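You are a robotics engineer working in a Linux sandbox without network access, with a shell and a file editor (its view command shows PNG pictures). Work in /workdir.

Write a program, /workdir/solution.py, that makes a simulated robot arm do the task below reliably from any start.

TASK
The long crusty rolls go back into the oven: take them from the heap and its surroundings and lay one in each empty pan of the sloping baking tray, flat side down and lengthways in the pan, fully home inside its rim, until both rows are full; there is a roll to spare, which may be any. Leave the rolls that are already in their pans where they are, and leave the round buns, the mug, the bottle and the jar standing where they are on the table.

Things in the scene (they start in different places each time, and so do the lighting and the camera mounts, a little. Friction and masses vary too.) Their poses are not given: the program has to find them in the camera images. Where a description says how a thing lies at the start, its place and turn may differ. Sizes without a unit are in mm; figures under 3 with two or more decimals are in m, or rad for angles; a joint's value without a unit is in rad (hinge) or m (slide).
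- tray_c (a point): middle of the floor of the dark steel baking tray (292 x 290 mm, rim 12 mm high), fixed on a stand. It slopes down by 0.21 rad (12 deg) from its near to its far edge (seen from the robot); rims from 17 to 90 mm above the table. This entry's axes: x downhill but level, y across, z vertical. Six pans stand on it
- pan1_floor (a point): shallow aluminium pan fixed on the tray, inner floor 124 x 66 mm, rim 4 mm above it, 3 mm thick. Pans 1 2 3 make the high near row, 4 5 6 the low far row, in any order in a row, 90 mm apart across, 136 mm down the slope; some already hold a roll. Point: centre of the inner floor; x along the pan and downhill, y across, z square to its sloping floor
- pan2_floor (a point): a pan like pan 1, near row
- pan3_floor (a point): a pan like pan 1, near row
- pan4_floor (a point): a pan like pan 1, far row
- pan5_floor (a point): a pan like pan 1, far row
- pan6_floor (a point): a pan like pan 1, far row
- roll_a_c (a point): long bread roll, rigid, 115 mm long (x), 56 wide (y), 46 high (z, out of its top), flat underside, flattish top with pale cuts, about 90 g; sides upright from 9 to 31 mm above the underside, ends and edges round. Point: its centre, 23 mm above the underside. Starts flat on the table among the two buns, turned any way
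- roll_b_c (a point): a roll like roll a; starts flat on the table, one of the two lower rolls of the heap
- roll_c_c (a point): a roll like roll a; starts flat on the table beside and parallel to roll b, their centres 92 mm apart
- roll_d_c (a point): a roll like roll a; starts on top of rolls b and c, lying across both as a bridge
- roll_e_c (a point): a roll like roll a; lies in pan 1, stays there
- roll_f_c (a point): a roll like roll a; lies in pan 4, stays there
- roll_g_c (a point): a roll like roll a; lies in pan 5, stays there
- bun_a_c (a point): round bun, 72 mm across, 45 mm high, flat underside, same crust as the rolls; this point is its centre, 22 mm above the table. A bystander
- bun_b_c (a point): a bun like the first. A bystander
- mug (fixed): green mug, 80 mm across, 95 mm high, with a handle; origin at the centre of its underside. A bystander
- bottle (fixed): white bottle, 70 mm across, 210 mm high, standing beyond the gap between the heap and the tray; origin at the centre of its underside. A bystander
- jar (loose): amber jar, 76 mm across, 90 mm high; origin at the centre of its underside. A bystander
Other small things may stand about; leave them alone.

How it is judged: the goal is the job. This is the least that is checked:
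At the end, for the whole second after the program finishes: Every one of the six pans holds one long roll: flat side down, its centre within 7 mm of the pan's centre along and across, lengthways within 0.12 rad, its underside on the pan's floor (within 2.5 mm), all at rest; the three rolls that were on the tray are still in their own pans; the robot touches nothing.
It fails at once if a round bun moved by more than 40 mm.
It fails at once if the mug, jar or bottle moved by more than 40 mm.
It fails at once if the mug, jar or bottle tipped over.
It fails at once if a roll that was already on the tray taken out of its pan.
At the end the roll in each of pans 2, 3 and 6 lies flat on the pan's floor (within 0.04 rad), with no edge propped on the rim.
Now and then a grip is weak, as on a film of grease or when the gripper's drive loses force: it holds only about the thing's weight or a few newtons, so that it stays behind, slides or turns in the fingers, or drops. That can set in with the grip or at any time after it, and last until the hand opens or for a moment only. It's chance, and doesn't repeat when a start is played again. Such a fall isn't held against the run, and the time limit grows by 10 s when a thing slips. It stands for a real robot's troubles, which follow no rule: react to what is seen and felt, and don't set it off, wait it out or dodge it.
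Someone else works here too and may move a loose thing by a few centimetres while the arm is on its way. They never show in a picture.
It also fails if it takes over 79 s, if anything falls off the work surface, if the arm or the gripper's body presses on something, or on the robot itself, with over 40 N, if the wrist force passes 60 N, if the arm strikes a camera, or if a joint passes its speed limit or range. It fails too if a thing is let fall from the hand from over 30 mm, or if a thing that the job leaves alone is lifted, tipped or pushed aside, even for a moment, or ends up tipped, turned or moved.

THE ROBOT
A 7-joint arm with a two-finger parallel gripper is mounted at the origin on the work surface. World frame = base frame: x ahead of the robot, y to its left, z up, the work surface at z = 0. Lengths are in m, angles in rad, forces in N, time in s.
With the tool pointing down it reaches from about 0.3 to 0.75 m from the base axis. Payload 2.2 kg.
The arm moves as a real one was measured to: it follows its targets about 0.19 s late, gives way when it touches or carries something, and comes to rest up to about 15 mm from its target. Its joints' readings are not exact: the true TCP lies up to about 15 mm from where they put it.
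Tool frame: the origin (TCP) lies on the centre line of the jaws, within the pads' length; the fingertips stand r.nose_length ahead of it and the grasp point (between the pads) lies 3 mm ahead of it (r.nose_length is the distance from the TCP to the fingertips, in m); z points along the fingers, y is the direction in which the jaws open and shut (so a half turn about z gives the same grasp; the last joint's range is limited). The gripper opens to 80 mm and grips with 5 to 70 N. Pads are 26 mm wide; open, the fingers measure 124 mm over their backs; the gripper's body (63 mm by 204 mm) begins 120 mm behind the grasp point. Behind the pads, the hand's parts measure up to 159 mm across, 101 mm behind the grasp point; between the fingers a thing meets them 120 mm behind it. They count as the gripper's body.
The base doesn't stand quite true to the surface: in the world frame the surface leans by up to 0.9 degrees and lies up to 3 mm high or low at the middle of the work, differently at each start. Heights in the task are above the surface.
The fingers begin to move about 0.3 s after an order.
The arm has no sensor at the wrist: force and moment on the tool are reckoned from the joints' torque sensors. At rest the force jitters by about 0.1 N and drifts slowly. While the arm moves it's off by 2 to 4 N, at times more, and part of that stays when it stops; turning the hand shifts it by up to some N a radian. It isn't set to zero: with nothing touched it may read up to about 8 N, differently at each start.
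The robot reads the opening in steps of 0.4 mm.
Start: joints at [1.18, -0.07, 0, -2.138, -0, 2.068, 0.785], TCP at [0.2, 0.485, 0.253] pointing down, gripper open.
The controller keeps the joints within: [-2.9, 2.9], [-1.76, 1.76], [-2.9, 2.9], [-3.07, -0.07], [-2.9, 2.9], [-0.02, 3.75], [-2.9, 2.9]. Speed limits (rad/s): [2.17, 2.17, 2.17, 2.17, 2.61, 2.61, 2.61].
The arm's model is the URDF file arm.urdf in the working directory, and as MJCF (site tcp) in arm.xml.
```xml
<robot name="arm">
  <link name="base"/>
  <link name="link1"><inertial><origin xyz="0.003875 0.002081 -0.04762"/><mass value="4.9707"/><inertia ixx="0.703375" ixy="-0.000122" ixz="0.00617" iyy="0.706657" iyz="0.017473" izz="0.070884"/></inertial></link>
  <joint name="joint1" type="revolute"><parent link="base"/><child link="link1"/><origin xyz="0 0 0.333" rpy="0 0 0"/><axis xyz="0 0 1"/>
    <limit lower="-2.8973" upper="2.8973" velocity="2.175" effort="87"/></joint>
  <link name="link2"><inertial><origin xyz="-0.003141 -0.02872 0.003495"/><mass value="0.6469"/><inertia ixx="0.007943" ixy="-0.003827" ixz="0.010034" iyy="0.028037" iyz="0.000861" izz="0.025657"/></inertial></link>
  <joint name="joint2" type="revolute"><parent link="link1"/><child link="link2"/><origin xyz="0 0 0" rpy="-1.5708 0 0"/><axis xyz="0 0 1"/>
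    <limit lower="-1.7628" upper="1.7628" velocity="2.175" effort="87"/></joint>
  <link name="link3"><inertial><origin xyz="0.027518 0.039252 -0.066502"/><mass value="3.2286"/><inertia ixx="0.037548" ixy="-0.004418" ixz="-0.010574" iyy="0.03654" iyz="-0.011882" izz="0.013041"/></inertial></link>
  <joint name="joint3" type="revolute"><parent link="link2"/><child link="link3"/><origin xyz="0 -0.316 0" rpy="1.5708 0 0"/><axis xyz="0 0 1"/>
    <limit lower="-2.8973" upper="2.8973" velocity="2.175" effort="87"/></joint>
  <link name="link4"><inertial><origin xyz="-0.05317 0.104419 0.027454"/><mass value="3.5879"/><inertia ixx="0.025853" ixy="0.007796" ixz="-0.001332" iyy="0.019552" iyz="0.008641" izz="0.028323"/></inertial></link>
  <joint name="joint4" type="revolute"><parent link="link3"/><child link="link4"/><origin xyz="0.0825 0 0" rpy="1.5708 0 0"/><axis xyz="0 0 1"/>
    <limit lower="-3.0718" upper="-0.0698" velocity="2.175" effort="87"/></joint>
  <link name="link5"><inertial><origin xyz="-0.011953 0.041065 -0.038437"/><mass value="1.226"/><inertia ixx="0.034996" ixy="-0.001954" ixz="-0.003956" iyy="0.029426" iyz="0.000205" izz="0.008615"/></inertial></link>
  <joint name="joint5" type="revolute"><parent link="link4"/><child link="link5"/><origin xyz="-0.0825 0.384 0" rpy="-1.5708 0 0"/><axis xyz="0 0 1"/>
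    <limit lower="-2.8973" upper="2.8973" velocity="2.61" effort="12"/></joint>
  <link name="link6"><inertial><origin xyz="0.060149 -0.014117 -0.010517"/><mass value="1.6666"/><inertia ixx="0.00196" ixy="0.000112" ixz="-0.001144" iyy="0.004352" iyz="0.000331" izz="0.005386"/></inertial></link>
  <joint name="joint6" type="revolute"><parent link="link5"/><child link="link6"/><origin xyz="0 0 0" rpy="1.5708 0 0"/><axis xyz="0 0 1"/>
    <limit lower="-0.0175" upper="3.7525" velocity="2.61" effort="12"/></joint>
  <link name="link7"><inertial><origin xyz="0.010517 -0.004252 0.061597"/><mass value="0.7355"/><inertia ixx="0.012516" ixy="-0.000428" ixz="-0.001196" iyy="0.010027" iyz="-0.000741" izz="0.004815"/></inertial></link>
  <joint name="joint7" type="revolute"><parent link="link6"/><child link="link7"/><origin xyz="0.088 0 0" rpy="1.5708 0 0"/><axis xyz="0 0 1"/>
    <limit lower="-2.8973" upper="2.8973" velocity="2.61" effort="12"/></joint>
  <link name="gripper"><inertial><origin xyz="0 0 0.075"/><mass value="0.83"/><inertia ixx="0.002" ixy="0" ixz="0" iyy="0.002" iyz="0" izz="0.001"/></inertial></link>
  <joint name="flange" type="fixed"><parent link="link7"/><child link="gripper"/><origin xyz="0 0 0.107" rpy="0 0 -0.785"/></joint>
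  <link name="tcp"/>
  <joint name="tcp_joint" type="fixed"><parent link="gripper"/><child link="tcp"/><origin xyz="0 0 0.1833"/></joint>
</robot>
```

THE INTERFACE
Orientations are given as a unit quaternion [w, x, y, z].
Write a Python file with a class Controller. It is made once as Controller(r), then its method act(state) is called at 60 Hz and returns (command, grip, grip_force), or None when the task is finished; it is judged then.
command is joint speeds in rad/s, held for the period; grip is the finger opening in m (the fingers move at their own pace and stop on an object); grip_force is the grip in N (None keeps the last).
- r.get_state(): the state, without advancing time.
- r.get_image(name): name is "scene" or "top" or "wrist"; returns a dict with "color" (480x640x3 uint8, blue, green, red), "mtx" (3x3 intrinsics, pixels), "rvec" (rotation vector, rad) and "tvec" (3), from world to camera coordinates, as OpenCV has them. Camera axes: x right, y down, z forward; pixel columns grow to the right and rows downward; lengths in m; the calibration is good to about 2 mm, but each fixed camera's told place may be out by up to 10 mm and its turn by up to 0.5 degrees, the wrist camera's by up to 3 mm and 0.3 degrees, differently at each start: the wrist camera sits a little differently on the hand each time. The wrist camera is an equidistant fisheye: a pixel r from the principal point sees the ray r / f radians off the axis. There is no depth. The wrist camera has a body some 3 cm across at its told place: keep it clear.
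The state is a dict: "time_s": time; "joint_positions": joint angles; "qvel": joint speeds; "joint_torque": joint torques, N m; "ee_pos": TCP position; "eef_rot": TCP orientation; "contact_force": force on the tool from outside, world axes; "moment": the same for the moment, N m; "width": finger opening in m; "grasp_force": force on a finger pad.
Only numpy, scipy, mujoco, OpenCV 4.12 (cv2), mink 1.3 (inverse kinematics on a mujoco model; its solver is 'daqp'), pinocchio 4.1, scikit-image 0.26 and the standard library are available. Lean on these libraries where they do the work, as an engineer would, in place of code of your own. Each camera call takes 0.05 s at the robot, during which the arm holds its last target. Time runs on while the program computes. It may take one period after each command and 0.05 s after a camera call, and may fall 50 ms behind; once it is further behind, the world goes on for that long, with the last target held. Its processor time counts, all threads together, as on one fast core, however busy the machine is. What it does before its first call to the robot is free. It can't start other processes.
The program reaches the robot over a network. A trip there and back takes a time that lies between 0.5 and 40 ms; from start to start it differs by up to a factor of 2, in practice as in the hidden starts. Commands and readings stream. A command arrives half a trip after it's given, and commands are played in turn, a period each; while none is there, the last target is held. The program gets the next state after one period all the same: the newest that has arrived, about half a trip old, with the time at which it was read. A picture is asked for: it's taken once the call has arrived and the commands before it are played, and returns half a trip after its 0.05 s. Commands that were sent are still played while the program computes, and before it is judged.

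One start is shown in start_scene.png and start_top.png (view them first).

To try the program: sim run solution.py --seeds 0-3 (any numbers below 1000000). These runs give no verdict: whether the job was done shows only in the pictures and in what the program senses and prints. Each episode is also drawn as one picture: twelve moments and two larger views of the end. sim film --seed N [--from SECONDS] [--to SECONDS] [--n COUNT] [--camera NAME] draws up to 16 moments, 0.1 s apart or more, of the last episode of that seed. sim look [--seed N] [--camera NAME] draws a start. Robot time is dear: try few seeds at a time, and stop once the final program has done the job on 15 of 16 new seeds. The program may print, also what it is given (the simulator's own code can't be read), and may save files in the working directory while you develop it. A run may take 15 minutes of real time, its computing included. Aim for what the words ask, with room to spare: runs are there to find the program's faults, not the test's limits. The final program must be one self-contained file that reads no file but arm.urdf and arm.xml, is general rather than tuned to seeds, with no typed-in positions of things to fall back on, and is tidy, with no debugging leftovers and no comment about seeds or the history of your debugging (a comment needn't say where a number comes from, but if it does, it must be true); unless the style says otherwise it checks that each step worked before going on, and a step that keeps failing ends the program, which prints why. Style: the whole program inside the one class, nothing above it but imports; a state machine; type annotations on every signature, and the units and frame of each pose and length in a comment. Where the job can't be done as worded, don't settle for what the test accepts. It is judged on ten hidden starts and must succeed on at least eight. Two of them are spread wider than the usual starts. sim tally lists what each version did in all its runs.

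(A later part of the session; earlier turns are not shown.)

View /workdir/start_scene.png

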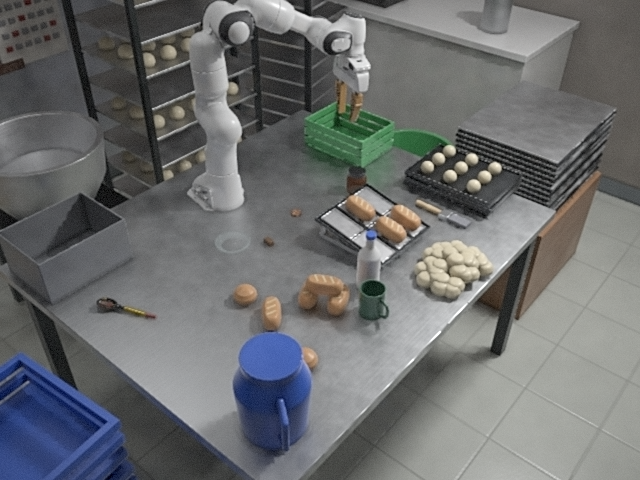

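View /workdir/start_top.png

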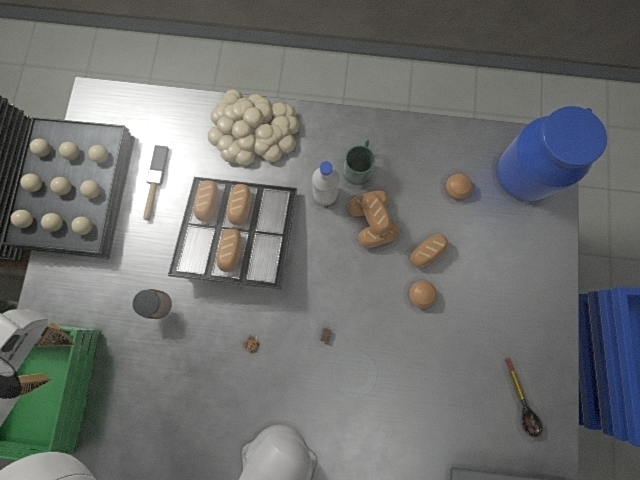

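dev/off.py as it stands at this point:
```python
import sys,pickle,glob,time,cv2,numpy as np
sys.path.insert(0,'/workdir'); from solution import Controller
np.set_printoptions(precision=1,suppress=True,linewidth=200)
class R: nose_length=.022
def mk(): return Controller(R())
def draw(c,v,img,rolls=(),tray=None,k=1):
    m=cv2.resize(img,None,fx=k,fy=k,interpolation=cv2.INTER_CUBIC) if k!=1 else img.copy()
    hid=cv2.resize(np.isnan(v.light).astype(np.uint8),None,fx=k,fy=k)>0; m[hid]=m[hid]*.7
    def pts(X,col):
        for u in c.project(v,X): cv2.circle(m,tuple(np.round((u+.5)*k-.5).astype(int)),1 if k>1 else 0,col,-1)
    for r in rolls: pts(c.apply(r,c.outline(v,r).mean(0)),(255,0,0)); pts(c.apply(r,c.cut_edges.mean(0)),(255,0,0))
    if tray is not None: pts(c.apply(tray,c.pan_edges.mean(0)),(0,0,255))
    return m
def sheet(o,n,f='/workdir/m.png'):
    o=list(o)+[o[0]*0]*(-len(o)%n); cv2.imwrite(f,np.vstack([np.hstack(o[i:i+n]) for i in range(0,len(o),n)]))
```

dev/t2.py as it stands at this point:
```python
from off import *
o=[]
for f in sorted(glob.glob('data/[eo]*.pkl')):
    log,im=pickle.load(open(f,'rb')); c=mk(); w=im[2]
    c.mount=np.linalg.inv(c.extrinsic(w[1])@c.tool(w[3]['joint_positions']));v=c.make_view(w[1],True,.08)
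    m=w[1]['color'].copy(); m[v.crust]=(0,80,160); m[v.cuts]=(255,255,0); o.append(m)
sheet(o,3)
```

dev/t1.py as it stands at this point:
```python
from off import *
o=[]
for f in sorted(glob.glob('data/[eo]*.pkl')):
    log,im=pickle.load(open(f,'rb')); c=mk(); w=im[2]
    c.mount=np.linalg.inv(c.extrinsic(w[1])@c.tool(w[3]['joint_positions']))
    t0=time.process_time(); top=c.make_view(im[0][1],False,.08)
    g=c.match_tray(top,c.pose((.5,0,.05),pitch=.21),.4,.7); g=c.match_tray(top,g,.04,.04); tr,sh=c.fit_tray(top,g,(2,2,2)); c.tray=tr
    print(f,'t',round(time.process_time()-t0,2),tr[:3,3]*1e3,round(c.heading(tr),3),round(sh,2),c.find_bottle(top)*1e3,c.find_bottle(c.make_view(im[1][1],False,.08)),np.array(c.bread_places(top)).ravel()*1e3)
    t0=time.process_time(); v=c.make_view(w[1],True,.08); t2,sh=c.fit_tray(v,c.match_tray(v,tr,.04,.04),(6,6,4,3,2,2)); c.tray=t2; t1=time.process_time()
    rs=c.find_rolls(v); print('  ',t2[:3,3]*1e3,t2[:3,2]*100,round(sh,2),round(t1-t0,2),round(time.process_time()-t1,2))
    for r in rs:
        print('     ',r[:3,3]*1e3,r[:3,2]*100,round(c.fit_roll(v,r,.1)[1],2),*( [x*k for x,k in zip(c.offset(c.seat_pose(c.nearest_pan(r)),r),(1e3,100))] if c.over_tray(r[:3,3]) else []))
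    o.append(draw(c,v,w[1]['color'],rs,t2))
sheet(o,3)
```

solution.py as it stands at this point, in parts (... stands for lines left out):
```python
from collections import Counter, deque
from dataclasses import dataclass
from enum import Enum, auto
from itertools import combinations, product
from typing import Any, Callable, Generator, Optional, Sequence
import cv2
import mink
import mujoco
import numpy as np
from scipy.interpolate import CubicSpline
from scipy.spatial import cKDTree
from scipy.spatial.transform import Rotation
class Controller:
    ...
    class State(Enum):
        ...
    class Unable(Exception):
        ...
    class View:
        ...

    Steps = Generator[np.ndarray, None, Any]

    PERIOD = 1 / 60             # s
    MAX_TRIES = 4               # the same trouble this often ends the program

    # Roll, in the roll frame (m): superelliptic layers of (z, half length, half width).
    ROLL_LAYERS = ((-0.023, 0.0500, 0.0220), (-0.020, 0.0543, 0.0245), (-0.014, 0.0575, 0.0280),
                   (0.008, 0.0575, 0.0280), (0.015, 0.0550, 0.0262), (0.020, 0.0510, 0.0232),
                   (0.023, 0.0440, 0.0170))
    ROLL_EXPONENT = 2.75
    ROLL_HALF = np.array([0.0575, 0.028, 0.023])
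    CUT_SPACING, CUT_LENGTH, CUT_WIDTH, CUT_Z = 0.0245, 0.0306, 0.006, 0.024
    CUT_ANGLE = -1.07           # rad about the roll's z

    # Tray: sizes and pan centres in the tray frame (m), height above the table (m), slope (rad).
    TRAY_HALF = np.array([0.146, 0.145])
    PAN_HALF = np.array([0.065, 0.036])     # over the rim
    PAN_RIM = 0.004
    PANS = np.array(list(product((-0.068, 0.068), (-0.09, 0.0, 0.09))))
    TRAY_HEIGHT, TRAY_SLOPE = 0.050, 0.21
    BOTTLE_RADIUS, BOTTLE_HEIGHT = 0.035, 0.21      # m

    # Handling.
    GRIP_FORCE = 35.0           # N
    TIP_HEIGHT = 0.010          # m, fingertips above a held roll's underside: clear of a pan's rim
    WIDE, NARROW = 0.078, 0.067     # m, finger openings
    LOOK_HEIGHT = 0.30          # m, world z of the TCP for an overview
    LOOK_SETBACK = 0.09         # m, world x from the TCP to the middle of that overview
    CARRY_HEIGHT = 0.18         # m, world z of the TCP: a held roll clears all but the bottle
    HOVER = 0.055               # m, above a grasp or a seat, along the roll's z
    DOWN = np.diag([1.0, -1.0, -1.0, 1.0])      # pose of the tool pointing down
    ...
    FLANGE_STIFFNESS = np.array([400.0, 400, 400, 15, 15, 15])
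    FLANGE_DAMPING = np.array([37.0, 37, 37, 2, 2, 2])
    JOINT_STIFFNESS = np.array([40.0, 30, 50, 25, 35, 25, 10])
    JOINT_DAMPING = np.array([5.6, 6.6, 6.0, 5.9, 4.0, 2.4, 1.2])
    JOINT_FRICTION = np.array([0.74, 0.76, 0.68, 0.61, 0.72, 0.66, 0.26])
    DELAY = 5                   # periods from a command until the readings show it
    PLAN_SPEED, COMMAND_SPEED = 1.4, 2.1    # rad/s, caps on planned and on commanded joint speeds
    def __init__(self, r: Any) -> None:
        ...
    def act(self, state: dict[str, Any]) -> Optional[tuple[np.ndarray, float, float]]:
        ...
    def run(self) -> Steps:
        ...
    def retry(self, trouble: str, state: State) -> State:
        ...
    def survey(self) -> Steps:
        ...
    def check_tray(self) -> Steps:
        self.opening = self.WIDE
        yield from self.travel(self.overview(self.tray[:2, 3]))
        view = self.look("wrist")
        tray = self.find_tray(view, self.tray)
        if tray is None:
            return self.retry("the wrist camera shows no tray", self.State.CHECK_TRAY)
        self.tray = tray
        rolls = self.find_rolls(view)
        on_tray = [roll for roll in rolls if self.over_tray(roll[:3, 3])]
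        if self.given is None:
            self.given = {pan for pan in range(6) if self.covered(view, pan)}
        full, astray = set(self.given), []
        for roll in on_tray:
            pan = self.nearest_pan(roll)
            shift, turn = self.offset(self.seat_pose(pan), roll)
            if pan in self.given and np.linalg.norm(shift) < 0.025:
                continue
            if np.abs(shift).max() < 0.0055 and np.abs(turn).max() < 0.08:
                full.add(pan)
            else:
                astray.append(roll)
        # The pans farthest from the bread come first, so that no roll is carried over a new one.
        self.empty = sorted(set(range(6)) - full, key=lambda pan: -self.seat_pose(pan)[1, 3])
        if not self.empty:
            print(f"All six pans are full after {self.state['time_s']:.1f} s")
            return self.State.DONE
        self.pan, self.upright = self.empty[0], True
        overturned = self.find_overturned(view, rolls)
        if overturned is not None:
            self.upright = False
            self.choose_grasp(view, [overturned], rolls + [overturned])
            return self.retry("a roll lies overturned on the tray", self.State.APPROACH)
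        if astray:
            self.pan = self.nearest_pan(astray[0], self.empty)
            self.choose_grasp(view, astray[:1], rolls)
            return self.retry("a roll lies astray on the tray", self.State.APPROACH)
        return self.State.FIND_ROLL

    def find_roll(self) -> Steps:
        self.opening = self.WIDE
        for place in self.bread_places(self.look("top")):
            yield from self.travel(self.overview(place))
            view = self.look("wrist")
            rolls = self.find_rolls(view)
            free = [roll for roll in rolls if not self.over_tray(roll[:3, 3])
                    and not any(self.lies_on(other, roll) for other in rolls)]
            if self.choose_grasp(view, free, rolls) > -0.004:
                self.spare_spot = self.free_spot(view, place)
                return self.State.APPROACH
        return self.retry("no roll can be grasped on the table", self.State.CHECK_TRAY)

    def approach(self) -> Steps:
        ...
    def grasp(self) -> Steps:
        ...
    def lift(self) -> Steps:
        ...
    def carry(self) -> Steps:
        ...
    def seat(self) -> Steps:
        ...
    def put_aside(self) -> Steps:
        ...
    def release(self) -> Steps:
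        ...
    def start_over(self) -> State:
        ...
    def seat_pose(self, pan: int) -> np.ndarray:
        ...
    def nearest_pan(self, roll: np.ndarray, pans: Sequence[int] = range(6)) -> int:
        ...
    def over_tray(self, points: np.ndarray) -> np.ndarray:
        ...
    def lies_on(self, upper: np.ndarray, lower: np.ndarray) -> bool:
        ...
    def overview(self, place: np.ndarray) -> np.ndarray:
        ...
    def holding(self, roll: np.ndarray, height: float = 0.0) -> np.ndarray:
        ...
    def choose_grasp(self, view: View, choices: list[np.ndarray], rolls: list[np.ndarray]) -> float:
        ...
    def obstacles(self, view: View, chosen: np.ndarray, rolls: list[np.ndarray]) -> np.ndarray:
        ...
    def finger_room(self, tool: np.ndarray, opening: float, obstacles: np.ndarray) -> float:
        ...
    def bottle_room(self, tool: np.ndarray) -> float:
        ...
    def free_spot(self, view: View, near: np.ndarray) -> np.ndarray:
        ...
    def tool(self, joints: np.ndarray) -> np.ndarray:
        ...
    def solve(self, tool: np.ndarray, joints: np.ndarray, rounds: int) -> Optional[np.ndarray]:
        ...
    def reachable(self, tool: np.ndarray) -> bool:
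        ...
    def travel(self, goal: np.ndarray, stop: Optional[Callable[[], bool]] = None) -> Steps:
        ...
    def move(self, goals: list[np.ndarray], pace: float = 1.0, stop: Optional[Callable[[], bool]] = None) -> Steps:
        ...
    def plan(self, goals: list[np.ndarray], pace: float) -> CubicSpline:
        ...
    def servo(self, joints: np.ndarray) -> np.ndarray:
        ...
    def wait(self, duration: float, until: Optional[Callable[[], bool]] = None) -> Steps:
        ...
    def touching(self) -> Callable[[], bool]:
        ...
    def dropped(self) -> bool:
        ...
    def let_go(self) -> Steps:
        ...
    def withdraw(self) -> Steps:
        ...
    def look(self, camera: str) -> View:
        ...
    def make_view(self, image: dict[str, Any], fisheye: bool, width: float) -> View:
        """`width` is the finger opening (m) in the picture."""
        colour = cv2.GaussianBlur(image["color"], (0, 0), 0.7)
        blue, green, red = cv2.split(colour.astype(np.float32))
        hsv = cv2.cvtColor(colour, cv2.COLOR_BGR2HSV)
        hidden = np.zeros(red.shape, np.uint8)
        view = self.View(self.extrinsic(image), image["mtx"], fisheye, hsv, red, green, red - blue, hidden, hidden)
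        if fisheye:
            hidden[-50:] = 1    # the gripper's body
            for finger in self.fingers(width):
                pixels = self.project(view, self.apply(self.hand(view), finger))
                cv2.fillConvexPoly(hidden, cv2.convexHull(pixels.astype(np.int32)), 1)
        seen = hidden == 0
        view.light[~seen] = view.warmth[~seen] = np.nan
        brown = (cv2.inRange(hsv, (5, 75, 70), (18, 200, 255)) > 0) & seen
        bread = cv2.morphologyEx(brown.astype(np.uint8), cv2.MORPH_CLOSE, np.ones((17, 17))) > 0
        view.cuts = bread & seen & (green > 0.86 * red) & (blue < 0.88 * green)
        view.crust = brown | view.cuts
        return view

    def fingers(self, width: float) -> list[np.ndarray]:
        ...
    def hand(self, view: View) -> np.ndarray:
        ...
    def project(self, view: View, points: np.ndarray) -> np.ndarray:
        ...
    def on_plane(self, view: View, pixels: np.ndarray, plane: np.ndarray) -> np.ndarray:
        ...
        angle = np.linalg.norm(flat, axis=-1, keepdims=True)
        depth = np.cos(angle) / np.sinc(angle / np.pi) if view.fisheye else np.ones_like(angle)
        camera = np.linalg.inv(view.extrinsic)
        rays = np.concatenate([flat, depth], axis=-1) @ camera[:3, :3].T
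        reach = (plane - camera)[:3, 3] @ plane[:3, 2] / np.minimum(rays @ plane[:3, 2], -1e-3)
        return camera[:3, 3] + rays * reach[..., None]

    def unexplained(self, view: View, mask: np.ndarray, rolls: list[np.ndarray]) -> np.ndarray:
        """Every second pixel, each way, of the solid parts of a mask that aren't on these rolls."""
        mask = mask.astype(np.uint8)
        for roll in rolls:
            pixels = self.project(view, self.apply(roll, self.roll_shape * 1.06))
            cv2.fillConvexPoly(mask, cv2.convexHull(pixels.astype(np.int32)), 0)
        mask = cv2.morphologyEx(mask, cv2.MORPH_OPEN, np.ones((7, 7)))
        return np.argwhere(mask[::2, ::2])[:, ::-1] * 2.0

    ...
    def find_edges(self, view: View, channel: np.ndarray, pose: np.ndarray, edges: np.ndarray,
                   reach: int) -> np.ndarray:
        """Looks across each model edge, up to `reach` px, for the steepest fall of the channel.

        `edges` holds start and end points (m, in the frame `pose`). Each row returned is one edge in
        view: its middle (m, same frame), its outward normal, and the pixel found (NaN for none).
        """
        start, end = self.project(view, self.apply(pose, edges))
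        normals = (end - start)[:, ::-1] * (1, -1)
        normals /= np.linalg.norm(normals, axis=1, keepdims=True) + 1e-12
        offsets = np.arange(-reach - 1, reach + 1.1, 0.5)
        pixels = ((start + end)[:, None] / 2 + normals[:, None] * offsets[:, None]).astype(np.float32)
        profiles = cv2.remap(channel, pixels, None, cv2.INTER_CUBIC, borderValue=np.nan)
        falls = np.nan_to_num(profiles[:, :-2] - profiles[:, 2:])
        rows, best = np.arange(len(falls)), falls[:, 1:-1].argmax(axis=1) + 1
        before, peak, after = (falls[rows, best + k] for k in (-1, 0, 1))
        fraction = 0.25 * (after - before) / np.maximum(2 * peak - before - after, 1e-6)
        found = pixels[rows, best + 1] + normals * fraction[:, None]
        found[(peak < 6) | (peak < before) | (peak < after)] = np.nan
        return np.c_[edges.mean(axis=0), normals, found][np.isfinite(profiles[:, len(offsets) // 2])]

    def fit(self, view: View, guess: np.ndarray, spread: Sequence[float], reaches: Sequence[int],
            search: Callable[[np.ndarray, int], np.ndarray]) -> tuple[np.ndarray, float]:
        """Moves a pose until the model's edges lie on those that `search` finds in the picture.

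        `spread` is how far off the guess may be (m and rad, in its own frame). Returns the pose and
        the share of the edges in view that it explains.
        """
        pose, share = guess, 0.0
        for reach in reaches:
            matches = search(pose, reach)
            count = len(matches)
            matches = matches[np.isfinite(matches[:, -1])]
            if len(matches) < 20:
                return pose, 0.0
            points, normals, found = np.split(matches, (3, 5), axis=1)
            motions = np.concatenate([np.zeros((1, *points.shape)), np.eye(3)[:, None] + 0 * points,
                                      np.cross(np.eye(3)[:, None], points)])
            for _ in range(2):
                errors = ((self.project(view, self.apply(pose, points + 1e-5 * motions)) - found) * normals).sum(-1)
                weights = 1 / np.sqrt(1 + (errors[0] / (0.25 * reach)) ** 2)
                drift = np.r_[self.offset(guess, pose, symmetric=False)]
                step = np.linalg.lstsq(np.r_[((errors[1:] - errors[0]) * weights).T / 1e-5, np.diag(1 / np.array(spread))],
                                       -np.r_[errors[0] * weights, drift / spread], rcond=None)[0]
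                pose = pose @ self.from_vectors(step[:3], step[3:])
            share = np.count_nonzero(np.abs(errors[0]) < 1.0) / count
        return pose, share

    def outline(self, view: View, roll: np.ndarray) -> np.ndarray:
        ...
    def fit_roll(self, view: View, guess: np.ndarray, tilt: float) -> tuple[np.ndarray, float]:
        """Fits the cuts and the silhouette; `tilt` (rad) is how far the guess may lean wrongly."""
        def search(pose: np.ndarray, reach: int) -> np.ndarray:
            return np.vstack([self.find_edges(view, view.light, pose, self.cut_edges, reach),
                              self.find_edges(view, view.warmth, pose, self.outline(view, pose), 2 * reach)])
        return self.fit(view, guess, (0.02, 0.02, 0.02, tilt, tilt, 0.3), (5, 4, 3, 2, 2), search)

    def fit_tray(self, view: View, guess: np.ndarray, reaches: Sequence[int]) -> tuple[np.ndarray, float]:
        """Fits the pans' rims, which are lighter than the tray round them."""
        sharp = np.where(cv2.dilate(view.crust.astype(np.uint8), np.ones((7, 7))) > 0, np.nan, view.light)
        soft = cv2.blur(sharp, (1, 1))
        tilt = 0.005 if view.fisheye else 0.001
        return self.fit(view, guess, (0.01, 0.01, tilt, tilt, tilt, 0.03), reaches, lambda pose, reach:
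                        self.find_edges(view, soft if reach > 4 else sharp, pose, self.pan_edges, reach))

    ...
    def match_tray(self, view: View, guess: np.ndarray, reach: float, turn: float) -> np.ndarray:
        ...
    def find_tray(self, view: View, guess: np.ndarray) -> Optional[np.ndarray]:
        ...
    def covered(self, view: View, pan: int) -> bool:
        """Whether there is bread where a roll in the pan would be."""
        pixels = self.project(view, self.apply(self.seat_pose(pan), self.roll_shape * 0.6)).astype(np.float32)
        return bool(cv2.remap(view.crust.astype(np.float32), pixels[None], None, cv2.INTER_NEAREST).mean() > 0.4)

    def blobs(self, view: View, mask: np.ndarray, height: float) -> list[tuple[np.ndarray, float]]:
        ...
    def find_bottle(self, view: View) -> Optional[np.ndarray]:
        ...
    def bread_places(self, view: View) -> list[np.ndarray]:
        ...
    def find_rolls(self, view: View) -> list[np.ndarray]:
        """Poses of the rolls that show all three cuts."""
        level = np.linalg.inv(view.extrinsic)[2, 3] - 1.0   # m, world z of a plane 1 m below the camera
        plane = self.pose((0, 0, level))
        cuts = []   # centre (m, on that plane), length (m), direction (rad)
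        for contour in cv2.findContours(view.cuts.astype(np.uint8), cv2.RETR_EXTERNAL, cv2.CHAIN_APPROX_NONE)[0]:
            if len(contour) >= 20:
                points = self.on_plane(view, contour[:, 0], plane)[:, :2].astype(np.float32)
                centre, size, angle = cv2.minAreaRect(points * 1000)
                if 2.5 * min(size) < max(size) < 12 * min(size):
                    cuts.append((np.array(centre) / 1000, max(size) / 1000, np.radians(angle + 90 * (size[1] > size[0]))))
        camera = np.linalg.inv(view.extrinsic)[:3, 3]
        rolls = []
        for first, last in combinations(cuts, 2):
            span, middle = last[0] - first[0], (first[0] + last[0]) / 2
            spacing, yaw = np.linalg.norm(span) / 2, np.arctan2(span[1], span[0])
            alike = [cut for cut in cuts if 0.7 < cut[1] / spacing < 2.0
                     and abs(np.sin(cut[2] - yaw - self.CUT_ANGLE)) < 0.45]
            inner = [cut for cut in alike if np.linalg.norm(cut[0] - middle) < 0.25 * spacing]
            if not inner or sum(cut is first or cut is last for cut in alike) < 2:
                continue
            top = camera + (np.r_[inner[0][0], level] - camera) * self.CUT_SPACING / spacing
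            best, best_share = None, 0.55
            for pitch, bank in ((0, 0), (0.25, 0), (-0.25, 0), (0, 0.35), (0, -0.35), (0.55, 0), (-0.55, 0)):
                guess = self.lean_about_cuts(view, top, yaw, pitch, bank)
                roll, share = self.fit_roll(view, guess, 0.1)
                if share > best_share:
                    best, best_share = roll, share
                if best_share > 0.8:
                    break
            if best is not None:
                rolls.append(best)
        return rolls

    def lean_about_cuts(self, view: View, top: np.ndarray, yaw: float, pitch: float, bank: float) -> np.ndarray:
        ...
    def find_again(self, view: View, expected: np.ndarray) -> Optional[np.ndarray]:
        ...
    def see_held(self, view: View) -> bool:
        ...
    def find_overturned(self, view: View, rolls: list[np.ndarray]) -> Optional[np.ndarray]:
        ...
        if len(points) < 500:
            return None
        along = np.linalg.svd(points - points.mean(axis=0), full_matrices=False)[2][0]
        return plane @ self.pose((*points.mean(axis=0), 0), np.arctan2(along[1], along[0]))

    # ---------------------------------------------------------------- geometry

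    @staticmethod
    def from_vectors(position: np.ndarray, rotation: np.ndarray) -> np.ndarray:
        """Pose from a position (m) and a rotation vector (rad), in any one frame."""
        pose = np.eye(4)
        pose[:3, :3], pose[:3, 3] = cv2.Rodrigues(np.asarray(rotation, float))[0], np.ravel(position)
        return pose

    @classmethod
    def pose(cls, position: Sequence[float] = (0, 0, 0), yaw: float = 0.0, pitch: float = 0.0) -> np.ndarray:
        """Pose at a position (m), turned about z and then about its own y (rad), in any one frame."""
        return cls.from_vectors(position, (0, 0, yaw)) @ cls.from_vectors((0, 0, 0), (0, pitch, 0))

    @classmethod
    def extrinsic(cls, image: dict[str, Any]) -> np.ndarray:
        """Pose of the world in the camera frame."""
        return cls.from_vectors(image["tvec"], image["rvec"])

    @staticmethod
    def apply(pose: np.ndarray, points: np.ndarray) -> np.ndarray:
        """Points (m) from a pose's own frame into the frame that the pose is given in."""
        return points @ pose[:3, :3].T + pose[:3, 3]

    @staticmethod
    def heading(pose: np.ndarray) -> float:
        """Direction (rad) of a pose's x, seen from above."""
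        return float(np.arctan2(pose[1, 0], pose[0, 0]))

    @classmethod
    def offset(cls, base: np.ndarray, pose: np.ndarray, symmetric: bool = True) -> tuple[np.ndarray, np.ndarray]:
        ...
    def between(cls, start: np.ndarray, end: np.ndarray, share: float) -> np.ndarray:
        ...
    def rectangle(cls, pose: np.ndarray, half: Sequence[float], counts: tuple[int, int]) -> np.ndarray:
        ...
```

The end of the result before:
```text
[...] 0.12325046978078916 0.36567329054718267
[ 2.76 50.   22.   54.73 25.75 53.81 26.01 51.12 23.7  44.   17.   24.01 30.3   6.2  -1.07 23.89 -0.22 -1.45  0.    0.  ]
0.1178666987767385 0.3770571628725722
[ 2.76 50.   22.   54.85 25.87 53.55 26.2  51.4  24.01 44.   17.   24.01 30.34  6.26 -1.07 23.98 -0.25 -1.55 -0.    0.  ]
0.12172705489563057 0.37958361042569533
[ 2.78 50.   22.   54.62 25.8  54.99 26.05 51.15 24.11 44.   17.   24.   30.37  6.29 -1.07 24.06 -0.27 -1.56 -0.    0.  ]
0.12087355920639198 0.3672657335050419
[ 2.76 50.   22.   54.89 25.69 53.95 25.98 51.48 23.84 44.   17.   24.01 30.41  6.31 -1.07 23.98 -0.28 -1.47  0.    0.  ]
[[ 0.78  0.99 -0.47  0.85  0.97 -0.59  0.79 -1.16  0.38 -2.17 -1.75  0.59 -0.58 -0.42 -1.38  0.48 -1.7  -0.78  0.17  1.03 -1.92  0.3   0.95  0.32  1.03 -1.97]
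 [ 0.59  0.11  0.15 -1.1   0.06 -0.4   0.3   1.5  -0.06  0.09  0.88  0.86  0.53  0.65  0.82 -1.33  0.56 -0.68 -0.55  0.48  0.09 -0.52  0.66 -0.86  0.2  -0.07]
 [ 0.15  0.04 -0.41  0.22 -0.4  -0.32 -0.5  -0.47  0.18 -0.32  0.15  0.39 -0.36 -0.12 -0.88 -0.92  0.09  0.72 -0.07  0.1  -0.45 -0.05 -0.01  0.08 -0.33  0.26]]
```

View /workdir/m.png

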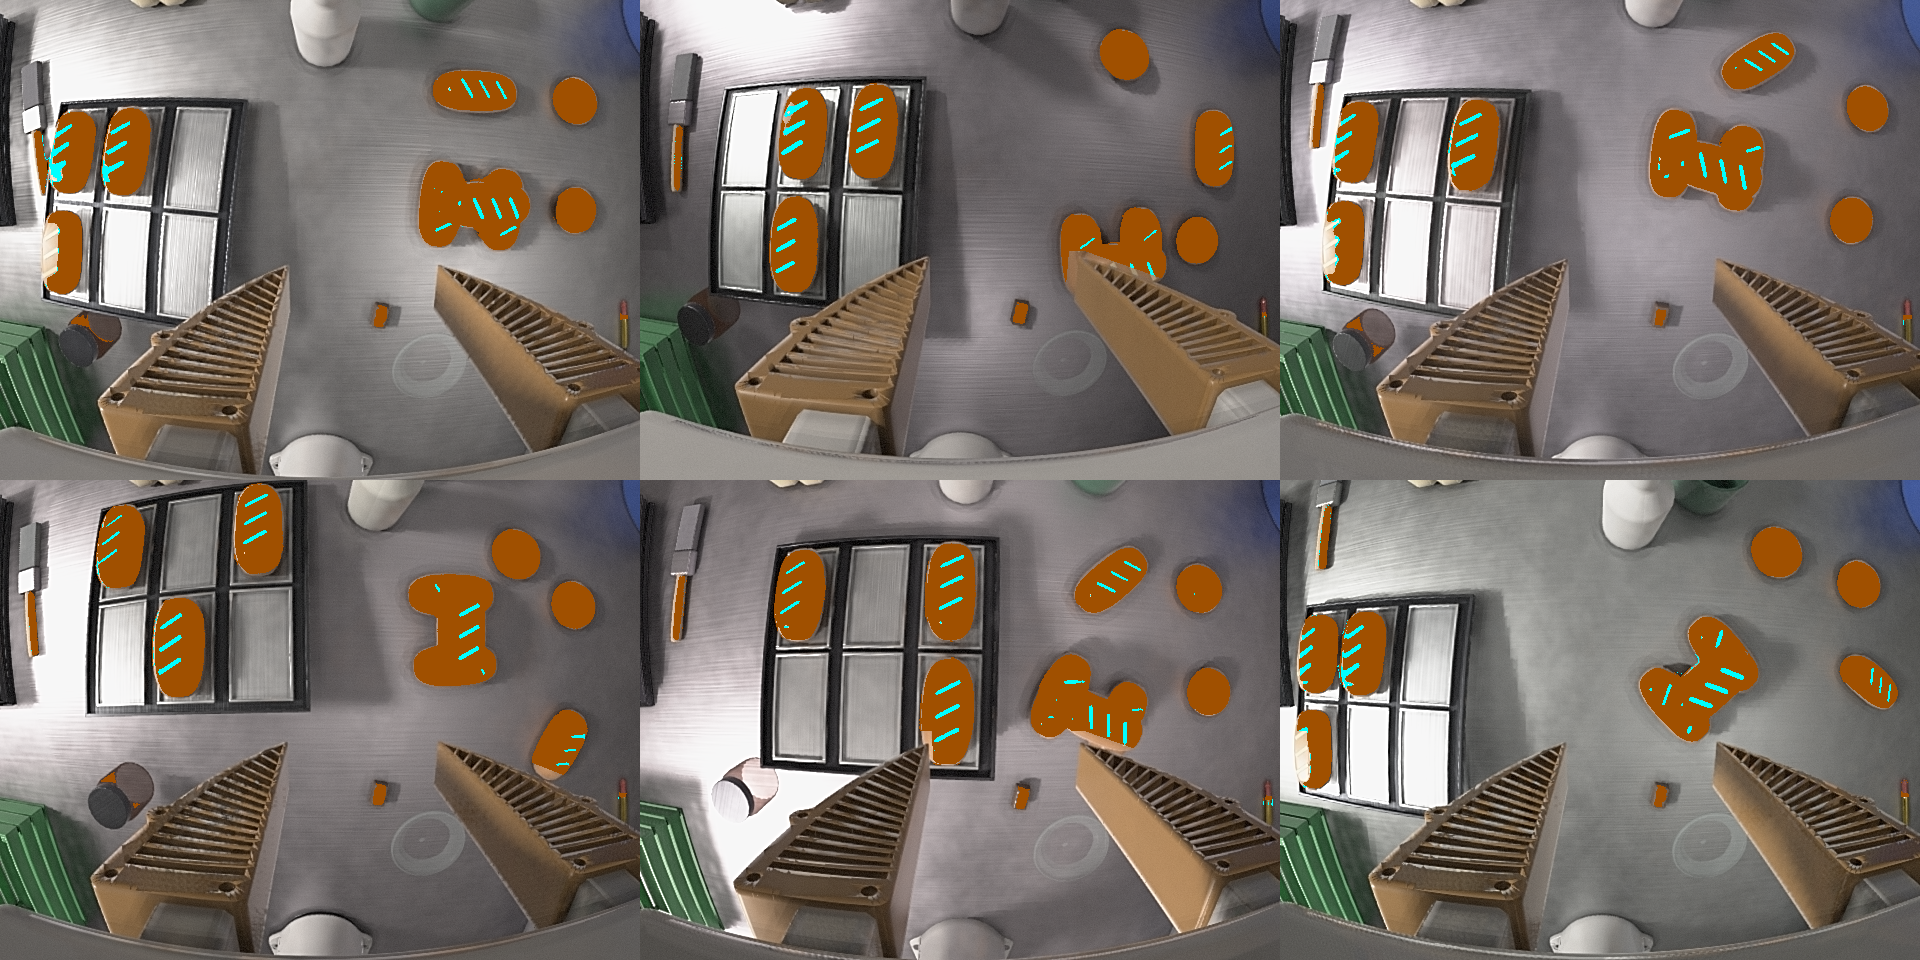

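```bash
cd /workdir; cat > dev/t2.py <<'E'
from off import *
o=[]
F=sorted(glob.glob('data/[eo]*.pkl'))
for k,x,y in((0,20,90),(5,0,120),(3,70,0),(3,420,80),(1,130,80)):
    im=pickle.load(open(F[k],'rb'))[1][2][1]['color'][y:y+220,x:x+190]
    b,g,r=cv2.split(cv2.GaussianBlur(im.astype(np.float32),(0,0),.7)); ye=g-(r+b)/2
    th=cv2.morphologyEx(g,cv2.MORPH_TOPHAT,np.ones((13,13))); ty=cv2.morphologyEx(ye,cv2.MORPH_TOPHAT,np.ones((15,15)))
    G=lambda a:cv2.cvtColor(np.clip(a,0,255).astype(np.uint8),cv2.COLOR_GRAY2BGR)
    o.append(cv2.resize(np.vstack([im,G(128+ye*6),G(th*4)]),None,fx=2,fy=2,interpolation=cv2.INTER_NEAREST))
sheet(o,5)
E
python dev/t2.py
```

View /workdir/m.png

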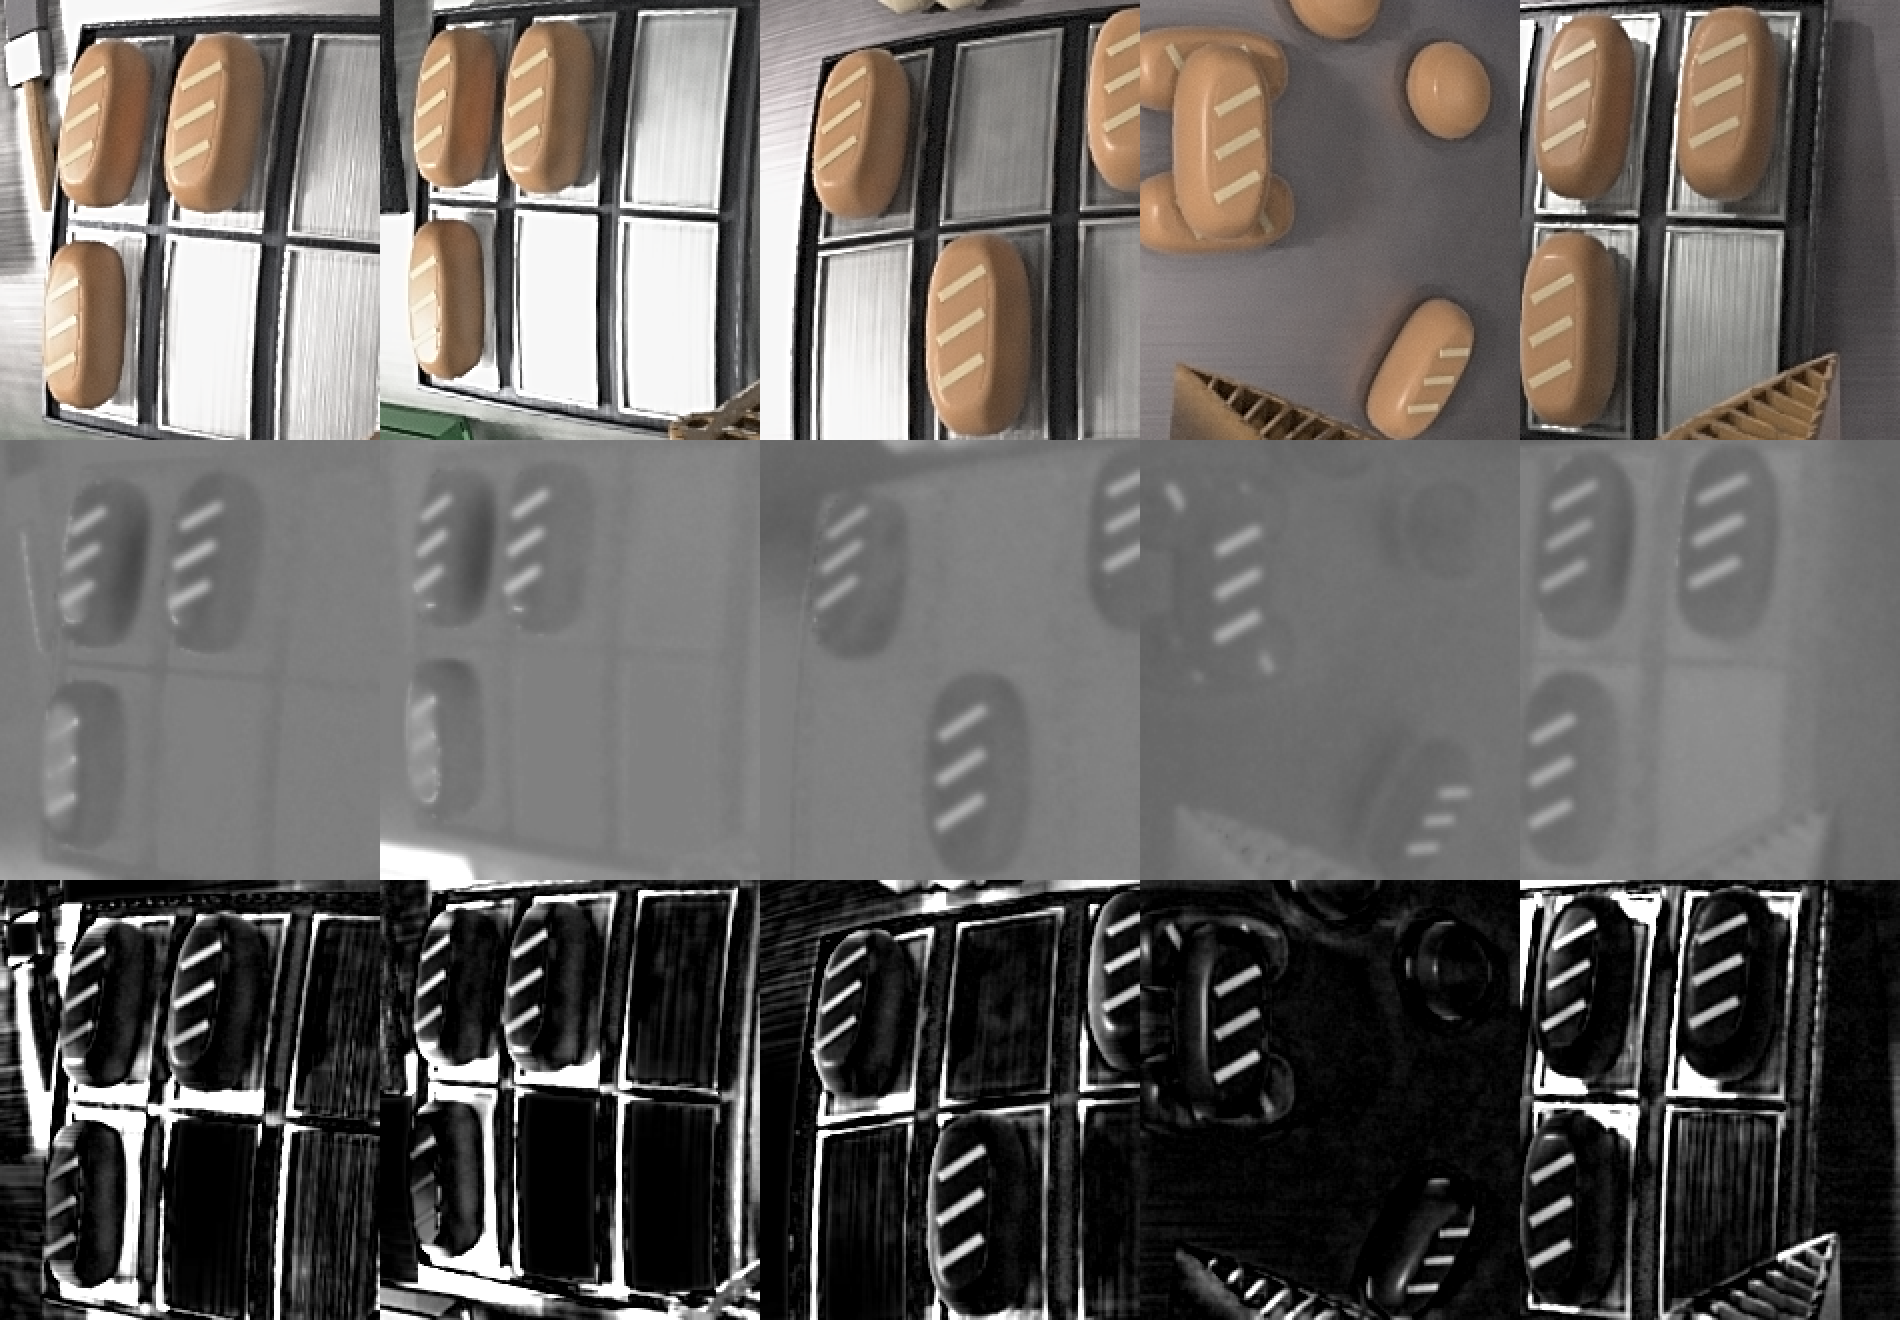

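```bash
cd /workdir; cat > dev/ed.py <<'E'
def edit(*pairs,f='/workdir/solution.py'):
    s=open(f).read()
    for a,b in pairs:
        if isinstance(a,tuple):
            i=s.index(a[0]); j=s.index(a[1],i); s=s[:i]+b+s[j:]
        else:
            assert s.count(a)==1,(s.count(a),a); s=s.replace(a,b)
    open(f,'w').write(s)
E
cd dev; python - <<'E'
from ed import edit
edit(("0.0245, 0.0306, 0.006, 0.024","0.024, 0.030, 0.0058, 0.024"),
("(-0.020, 0.0543, 0.0245)","(-0.020, 0.0548, 0.0257)"),("(0.015, 0.0550, 0.0262), (0.020, 0.0510, 0.0232)","(0.015, 0.0548, 0.0262), (0.020, 0.0513, 0.0238)"),
("0.050, 0.21","0.060, 0.21"),
("    CUT_ANGLE = -1.07           # rad about the roll's z\n","    CUT_ANGLE = -1.07           # rad about the roll's z\n    FRINGE = 1.4                # px by which the crust's colour stops short of the silhouette\n"),
(("        brown = (cv2.inRange","        return view\n"),'''        brown = (cv2.inRange(hsv, (5, 70, 70), (20, 200, 255)) > 0) & seen
        # The cuts are lighter and yellower than the crust round them; glare is white and adds no yellow.
        yellower, lighter = (cv2.morphologyEx(channel, cv2.MORPH_TOPHAT, np.ones((19, 19)))
                             for channel in (green - (red + blue) / 2, green))
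        view.cuts = (yellower > 7) & (lighter > 12) & (view.warmth > 25)
        view.crust = brown | view.cuts
'''),
("hsv, red, green, red - blue, hidden","hsv, red, green.copy(), red - blue, hidden"),
(("        def search(pose","    def fit_tray"),'''        def search(pose: np.ndarray, reach: int) -> np.ndarray:
            cuts = self.find_edges(view, view.light, pose, self.cut_edges, reach)
            if reach > 3:
                return cuts
            rim = self.find_edges(view, view.warmth, pose, self.outline(view, pose), 2 * reach)
            rim[:, 5:7] += self.FRINGE * rim[:, 3:5]
            rim[:, 7] = 0.5
            # Against other bread the silhouette can't be seen.
            beyond = self.project(view, self.apply(pose, rim[:, :3])) + 2 * reach * rim[:, 3:5]
            return np.vstack([cuts, rim[~self.sample(view.crust, beyond)]])
        return self.fit(view, guess, (0.02, 0.02, 0.02, tilt, tilt, 0.3), (5, 4, 3, 3, 2, 2), search)

'''),
("its outward normal, and the pixel found (NaN for none).","its outward normal, the pixel found (NaN for none), a weight."),
("normals, found][np.isfinite","normals, found, np.ones(len(found))][np.isfinite"),
("np.isfinite(matches[:, -1])","np.isfinite(matches[:, 5])"),
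("points, normals, found = np.split(matches, (3, 5), axis=1)","points, normals, found, trust = np.split(matches, (3, 5, 7), axis=1)"),
("- found) * normals).sum(-1)","- found)\n                          * normals * trust).sum(-1)"),
(('''        pixels = self.project(view, self.apply(self.seat_pose(pan), self.roll_shape * 0.6))''',"    def blobs"),'''        pixels = self.project(view, self.apply(self.seat_pose(pan), self.roll_shape * 0.6))
        return bool(self.sample(view.crust, pixels).mean() > 0.4)

'''),
("    def unexplained(",'''    @staticmethod
    def sample(mask: np.ndarray, pixels: np.ndarray) -> np.ndarray:
        """A mask's values at pixels; those outside the picture take the border's."""
        columns, rows = np.clip(np.rint(pixels), 0, np.array(mask.shape[::-1]) - 1).astype(int).T
        return mask[rows, columns]

    def unexplained('''),
("                if share > best_share:\n                    best, best_share = roll, share\n                if best_share > 0.8:","                if share > best_share + (0 if best is None else 0.05):\n                    best, best_share = roll, share\n                if best_share > 0.88:"),
("best, best_share = None, 0.55","best, best_share = None, 0.65"),
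("        soft = cv2.blur(sharp, (1, 1))\n",""),("soft if reach > 4 else sharp","sharp"),
("        rolls = self.find_rolls(view)\n        on_tray","""        rolls = self.find_rolls(view)
        for pan in range(6):    # where glare hides the cuts, a roll can still be fitted in its pan
            seat = self.seat_pose(pan)
            if self.covered(view, pan) and all(np.linalg.norm((roll - seat)[:3, 3]) > 0.04 for roll in rolls):
                roll, share = self.fit_roll(view, seat, 0.02)
                rolls += [roll] if share > 0.6 else []
        on_tray"""),
)
E
cd ..; OMP_NUM_THREADS=1 python dev/t1.py
```

```text
data/exc_1799218878_549919.pkl t 0.18 [481.4 255.3  51.3] -0.096 0.97 [692.4  -1.7] [0.7 0. ] [ 507.8 -222.5  477.  -198.8  629.5 -197.9  473.7 -377.5  637.4 -368.3]
   [478.3 240.5  57.2] [19.8 -1.7 98. ] 0.97 0.02 0.02
      [ 483.8 -210.6   73.5] [ -0.2  -1.  100. ] 0.99
      [557.3 323.1  67.3] [17.9 -0.4 98.4] 0.97 [-0.4 -0.4  1.1] [-1.1 -2.1 -1.9]
      [550.1 234.1  66.2] [19.4 -1.6 98.1] 0.97 [0.9 0.3 0.1] [-0.1 -0.4 -0.1]
      [ 630.9 -212.7   27.3] [ -3.    0.9 100. ] 1.0
data/ov_1799218885_264563.pkl t 0.18 [487.8 196.6  50.8] -0.061 0.96 [719.2 -23.7] [ 0.7 -0. ] [ 435.4 -235.8  395.7 -204.4  548.5 -367.1  662.9 -215.4  409.2 -349.3]
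   [499.1 185.9  58.4] [19.9 -0.9 98. ] 0.94 0.02 0.07
      [437.9 187.6  93.6] [17.6  0.6 98.4] 0.81 [ 1.  -1.2 -0.7] [-1.4 -2.4 -0.7]
      [569.9 183.6  63.8] [18.9  0.5 98.2] 0.99 [ 0.4  1.2 -3.6] [-1.3 -1.1 -0.5]
      [567.1  93.2  64. ] [17.7 -0.7 98.4] 0.87 [ 1.9  0.7 -3.2] [-0.1 -2.3 -0.8]
data/ov_1799218885_329888.pkl t 0.16 [477.9 245.8  50.5] -0.111 1.0 [729.  -67.1] None [ 531.  -174.1  512.4 -133.1  649.4 -205.9  437.9 -370.8  605.5 -392.6]
   [490.7 236.4  57. ] [20.4 -1.3 97.9] 1.0 0.02 0.02
      [ 523.2 -139.8   77.2] [ -0.6  -1.5 100. ] 0.98
      [552.4 141.7  65.9] [19.2  0.2 98.1] 0.89 [-0.9  1.5 -0.4] [-1.4 -1.4 -0.9]
      [571.1 322.6  60.3] [19.3  0.2 98.1] 1.0 [ 1.6  3.4 -4.4] [-1.4 -1.3 -0.6]
      [ 674.6 -217.4   28.1] [ -2.7   1.  100. ] 1.0
data/ov_1799218885_369752.pkl t 0.16 [583.4 154.1  51.2] 0.02 0.93 [702.4 -75.3] [ 0.7 -0.1] [ 528.6 -222.9  538.  -176.5  379.  -372.8  650.5 -272.   590.1 -374.9]
   [591.6 150.9  60.7] [19.6  1.1 98. ] 0.93 0.02 0.02
      [527.2 150.2  94.9] [17.   2.3 98.5] 0.92 [-1.8  0.7 -2.1] [-1.3 -2.6 -1.3]
      [ 546.9 -171.7   73.3] [ -2.7  -0.5 100. ] 1.0
      [662.9 245.6  66.2] [16.2  2.6 98.6] 0.98 [ 3.1  2.8 -2.5] [-1.5 -3.5 -1.6]
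      [664.6  63.9  68.5] [16.6  2.  98.6] 0.97 [-0.1  1.1 -1.9] [-1.  -3.1 -0.7]
data/ov_1799218885_949514.pkl t 0.15 [507.5 102.2  51.4] -0.03 1.0 [738.9  -5.5] None [ 468.5 -197.9  433.2 -170.6  604.  -194.2  608.9 -338.2  460.9 -367.2]
   [519.6  93.8  64.3] [20.4 -0.4 97.9] 0.99 0.02 0.02
      [455.4   5.6 101.6] [17.4  1.7 98.5] 1.0 [-0.2  0.2  0.8] [-2.  -3.1 -0.7]
      [ 441.9 -174.5   81.3] [ -2.9  -0.9 100. ] 0.96
      [592.5 183.9  70.6] [18.5  0.3 98.3] 0.95 [-0.2  1.9 -2.3] [-0.7 -2.  -1.4]
      [588.6   2.6  72.2] [18.6  0.6 98.3] 0.98 [ 0.2  0.5 -0.9] [-0.9 -1.9 -0.6]
      [ 618.5 -203.9   31.1] [ -0.3   1.2 100. ] 1.0
data/ov_1799218890_939621.pkl t 0.16 [447.6 314.   51.4] -0.059 0.94 [673.  -39.5] None [ 494.5 -191.9  471.1 -127.4  477.2 -409.3  646.2 -235.   621.3 -378.1]
   [457.3 304.8  60.7] [20.  -1.2 98. ] 0.95 0.02 0.02
      [ 484.7 -137.1   76.7] [-11.1   9.7  98.9] 0.93
      [527.1 301.5  70.5] [17.7 -0.5 98.4] 0.96 [-1.6  0.4  0.6] [-0.6 -2.4 -1.4]
      [533.  389.5  71. ] [17.1 -1.  98.5] 0.96 [-0.5 -1.3  1.2] [-0.  -2.9 -1.9]
```

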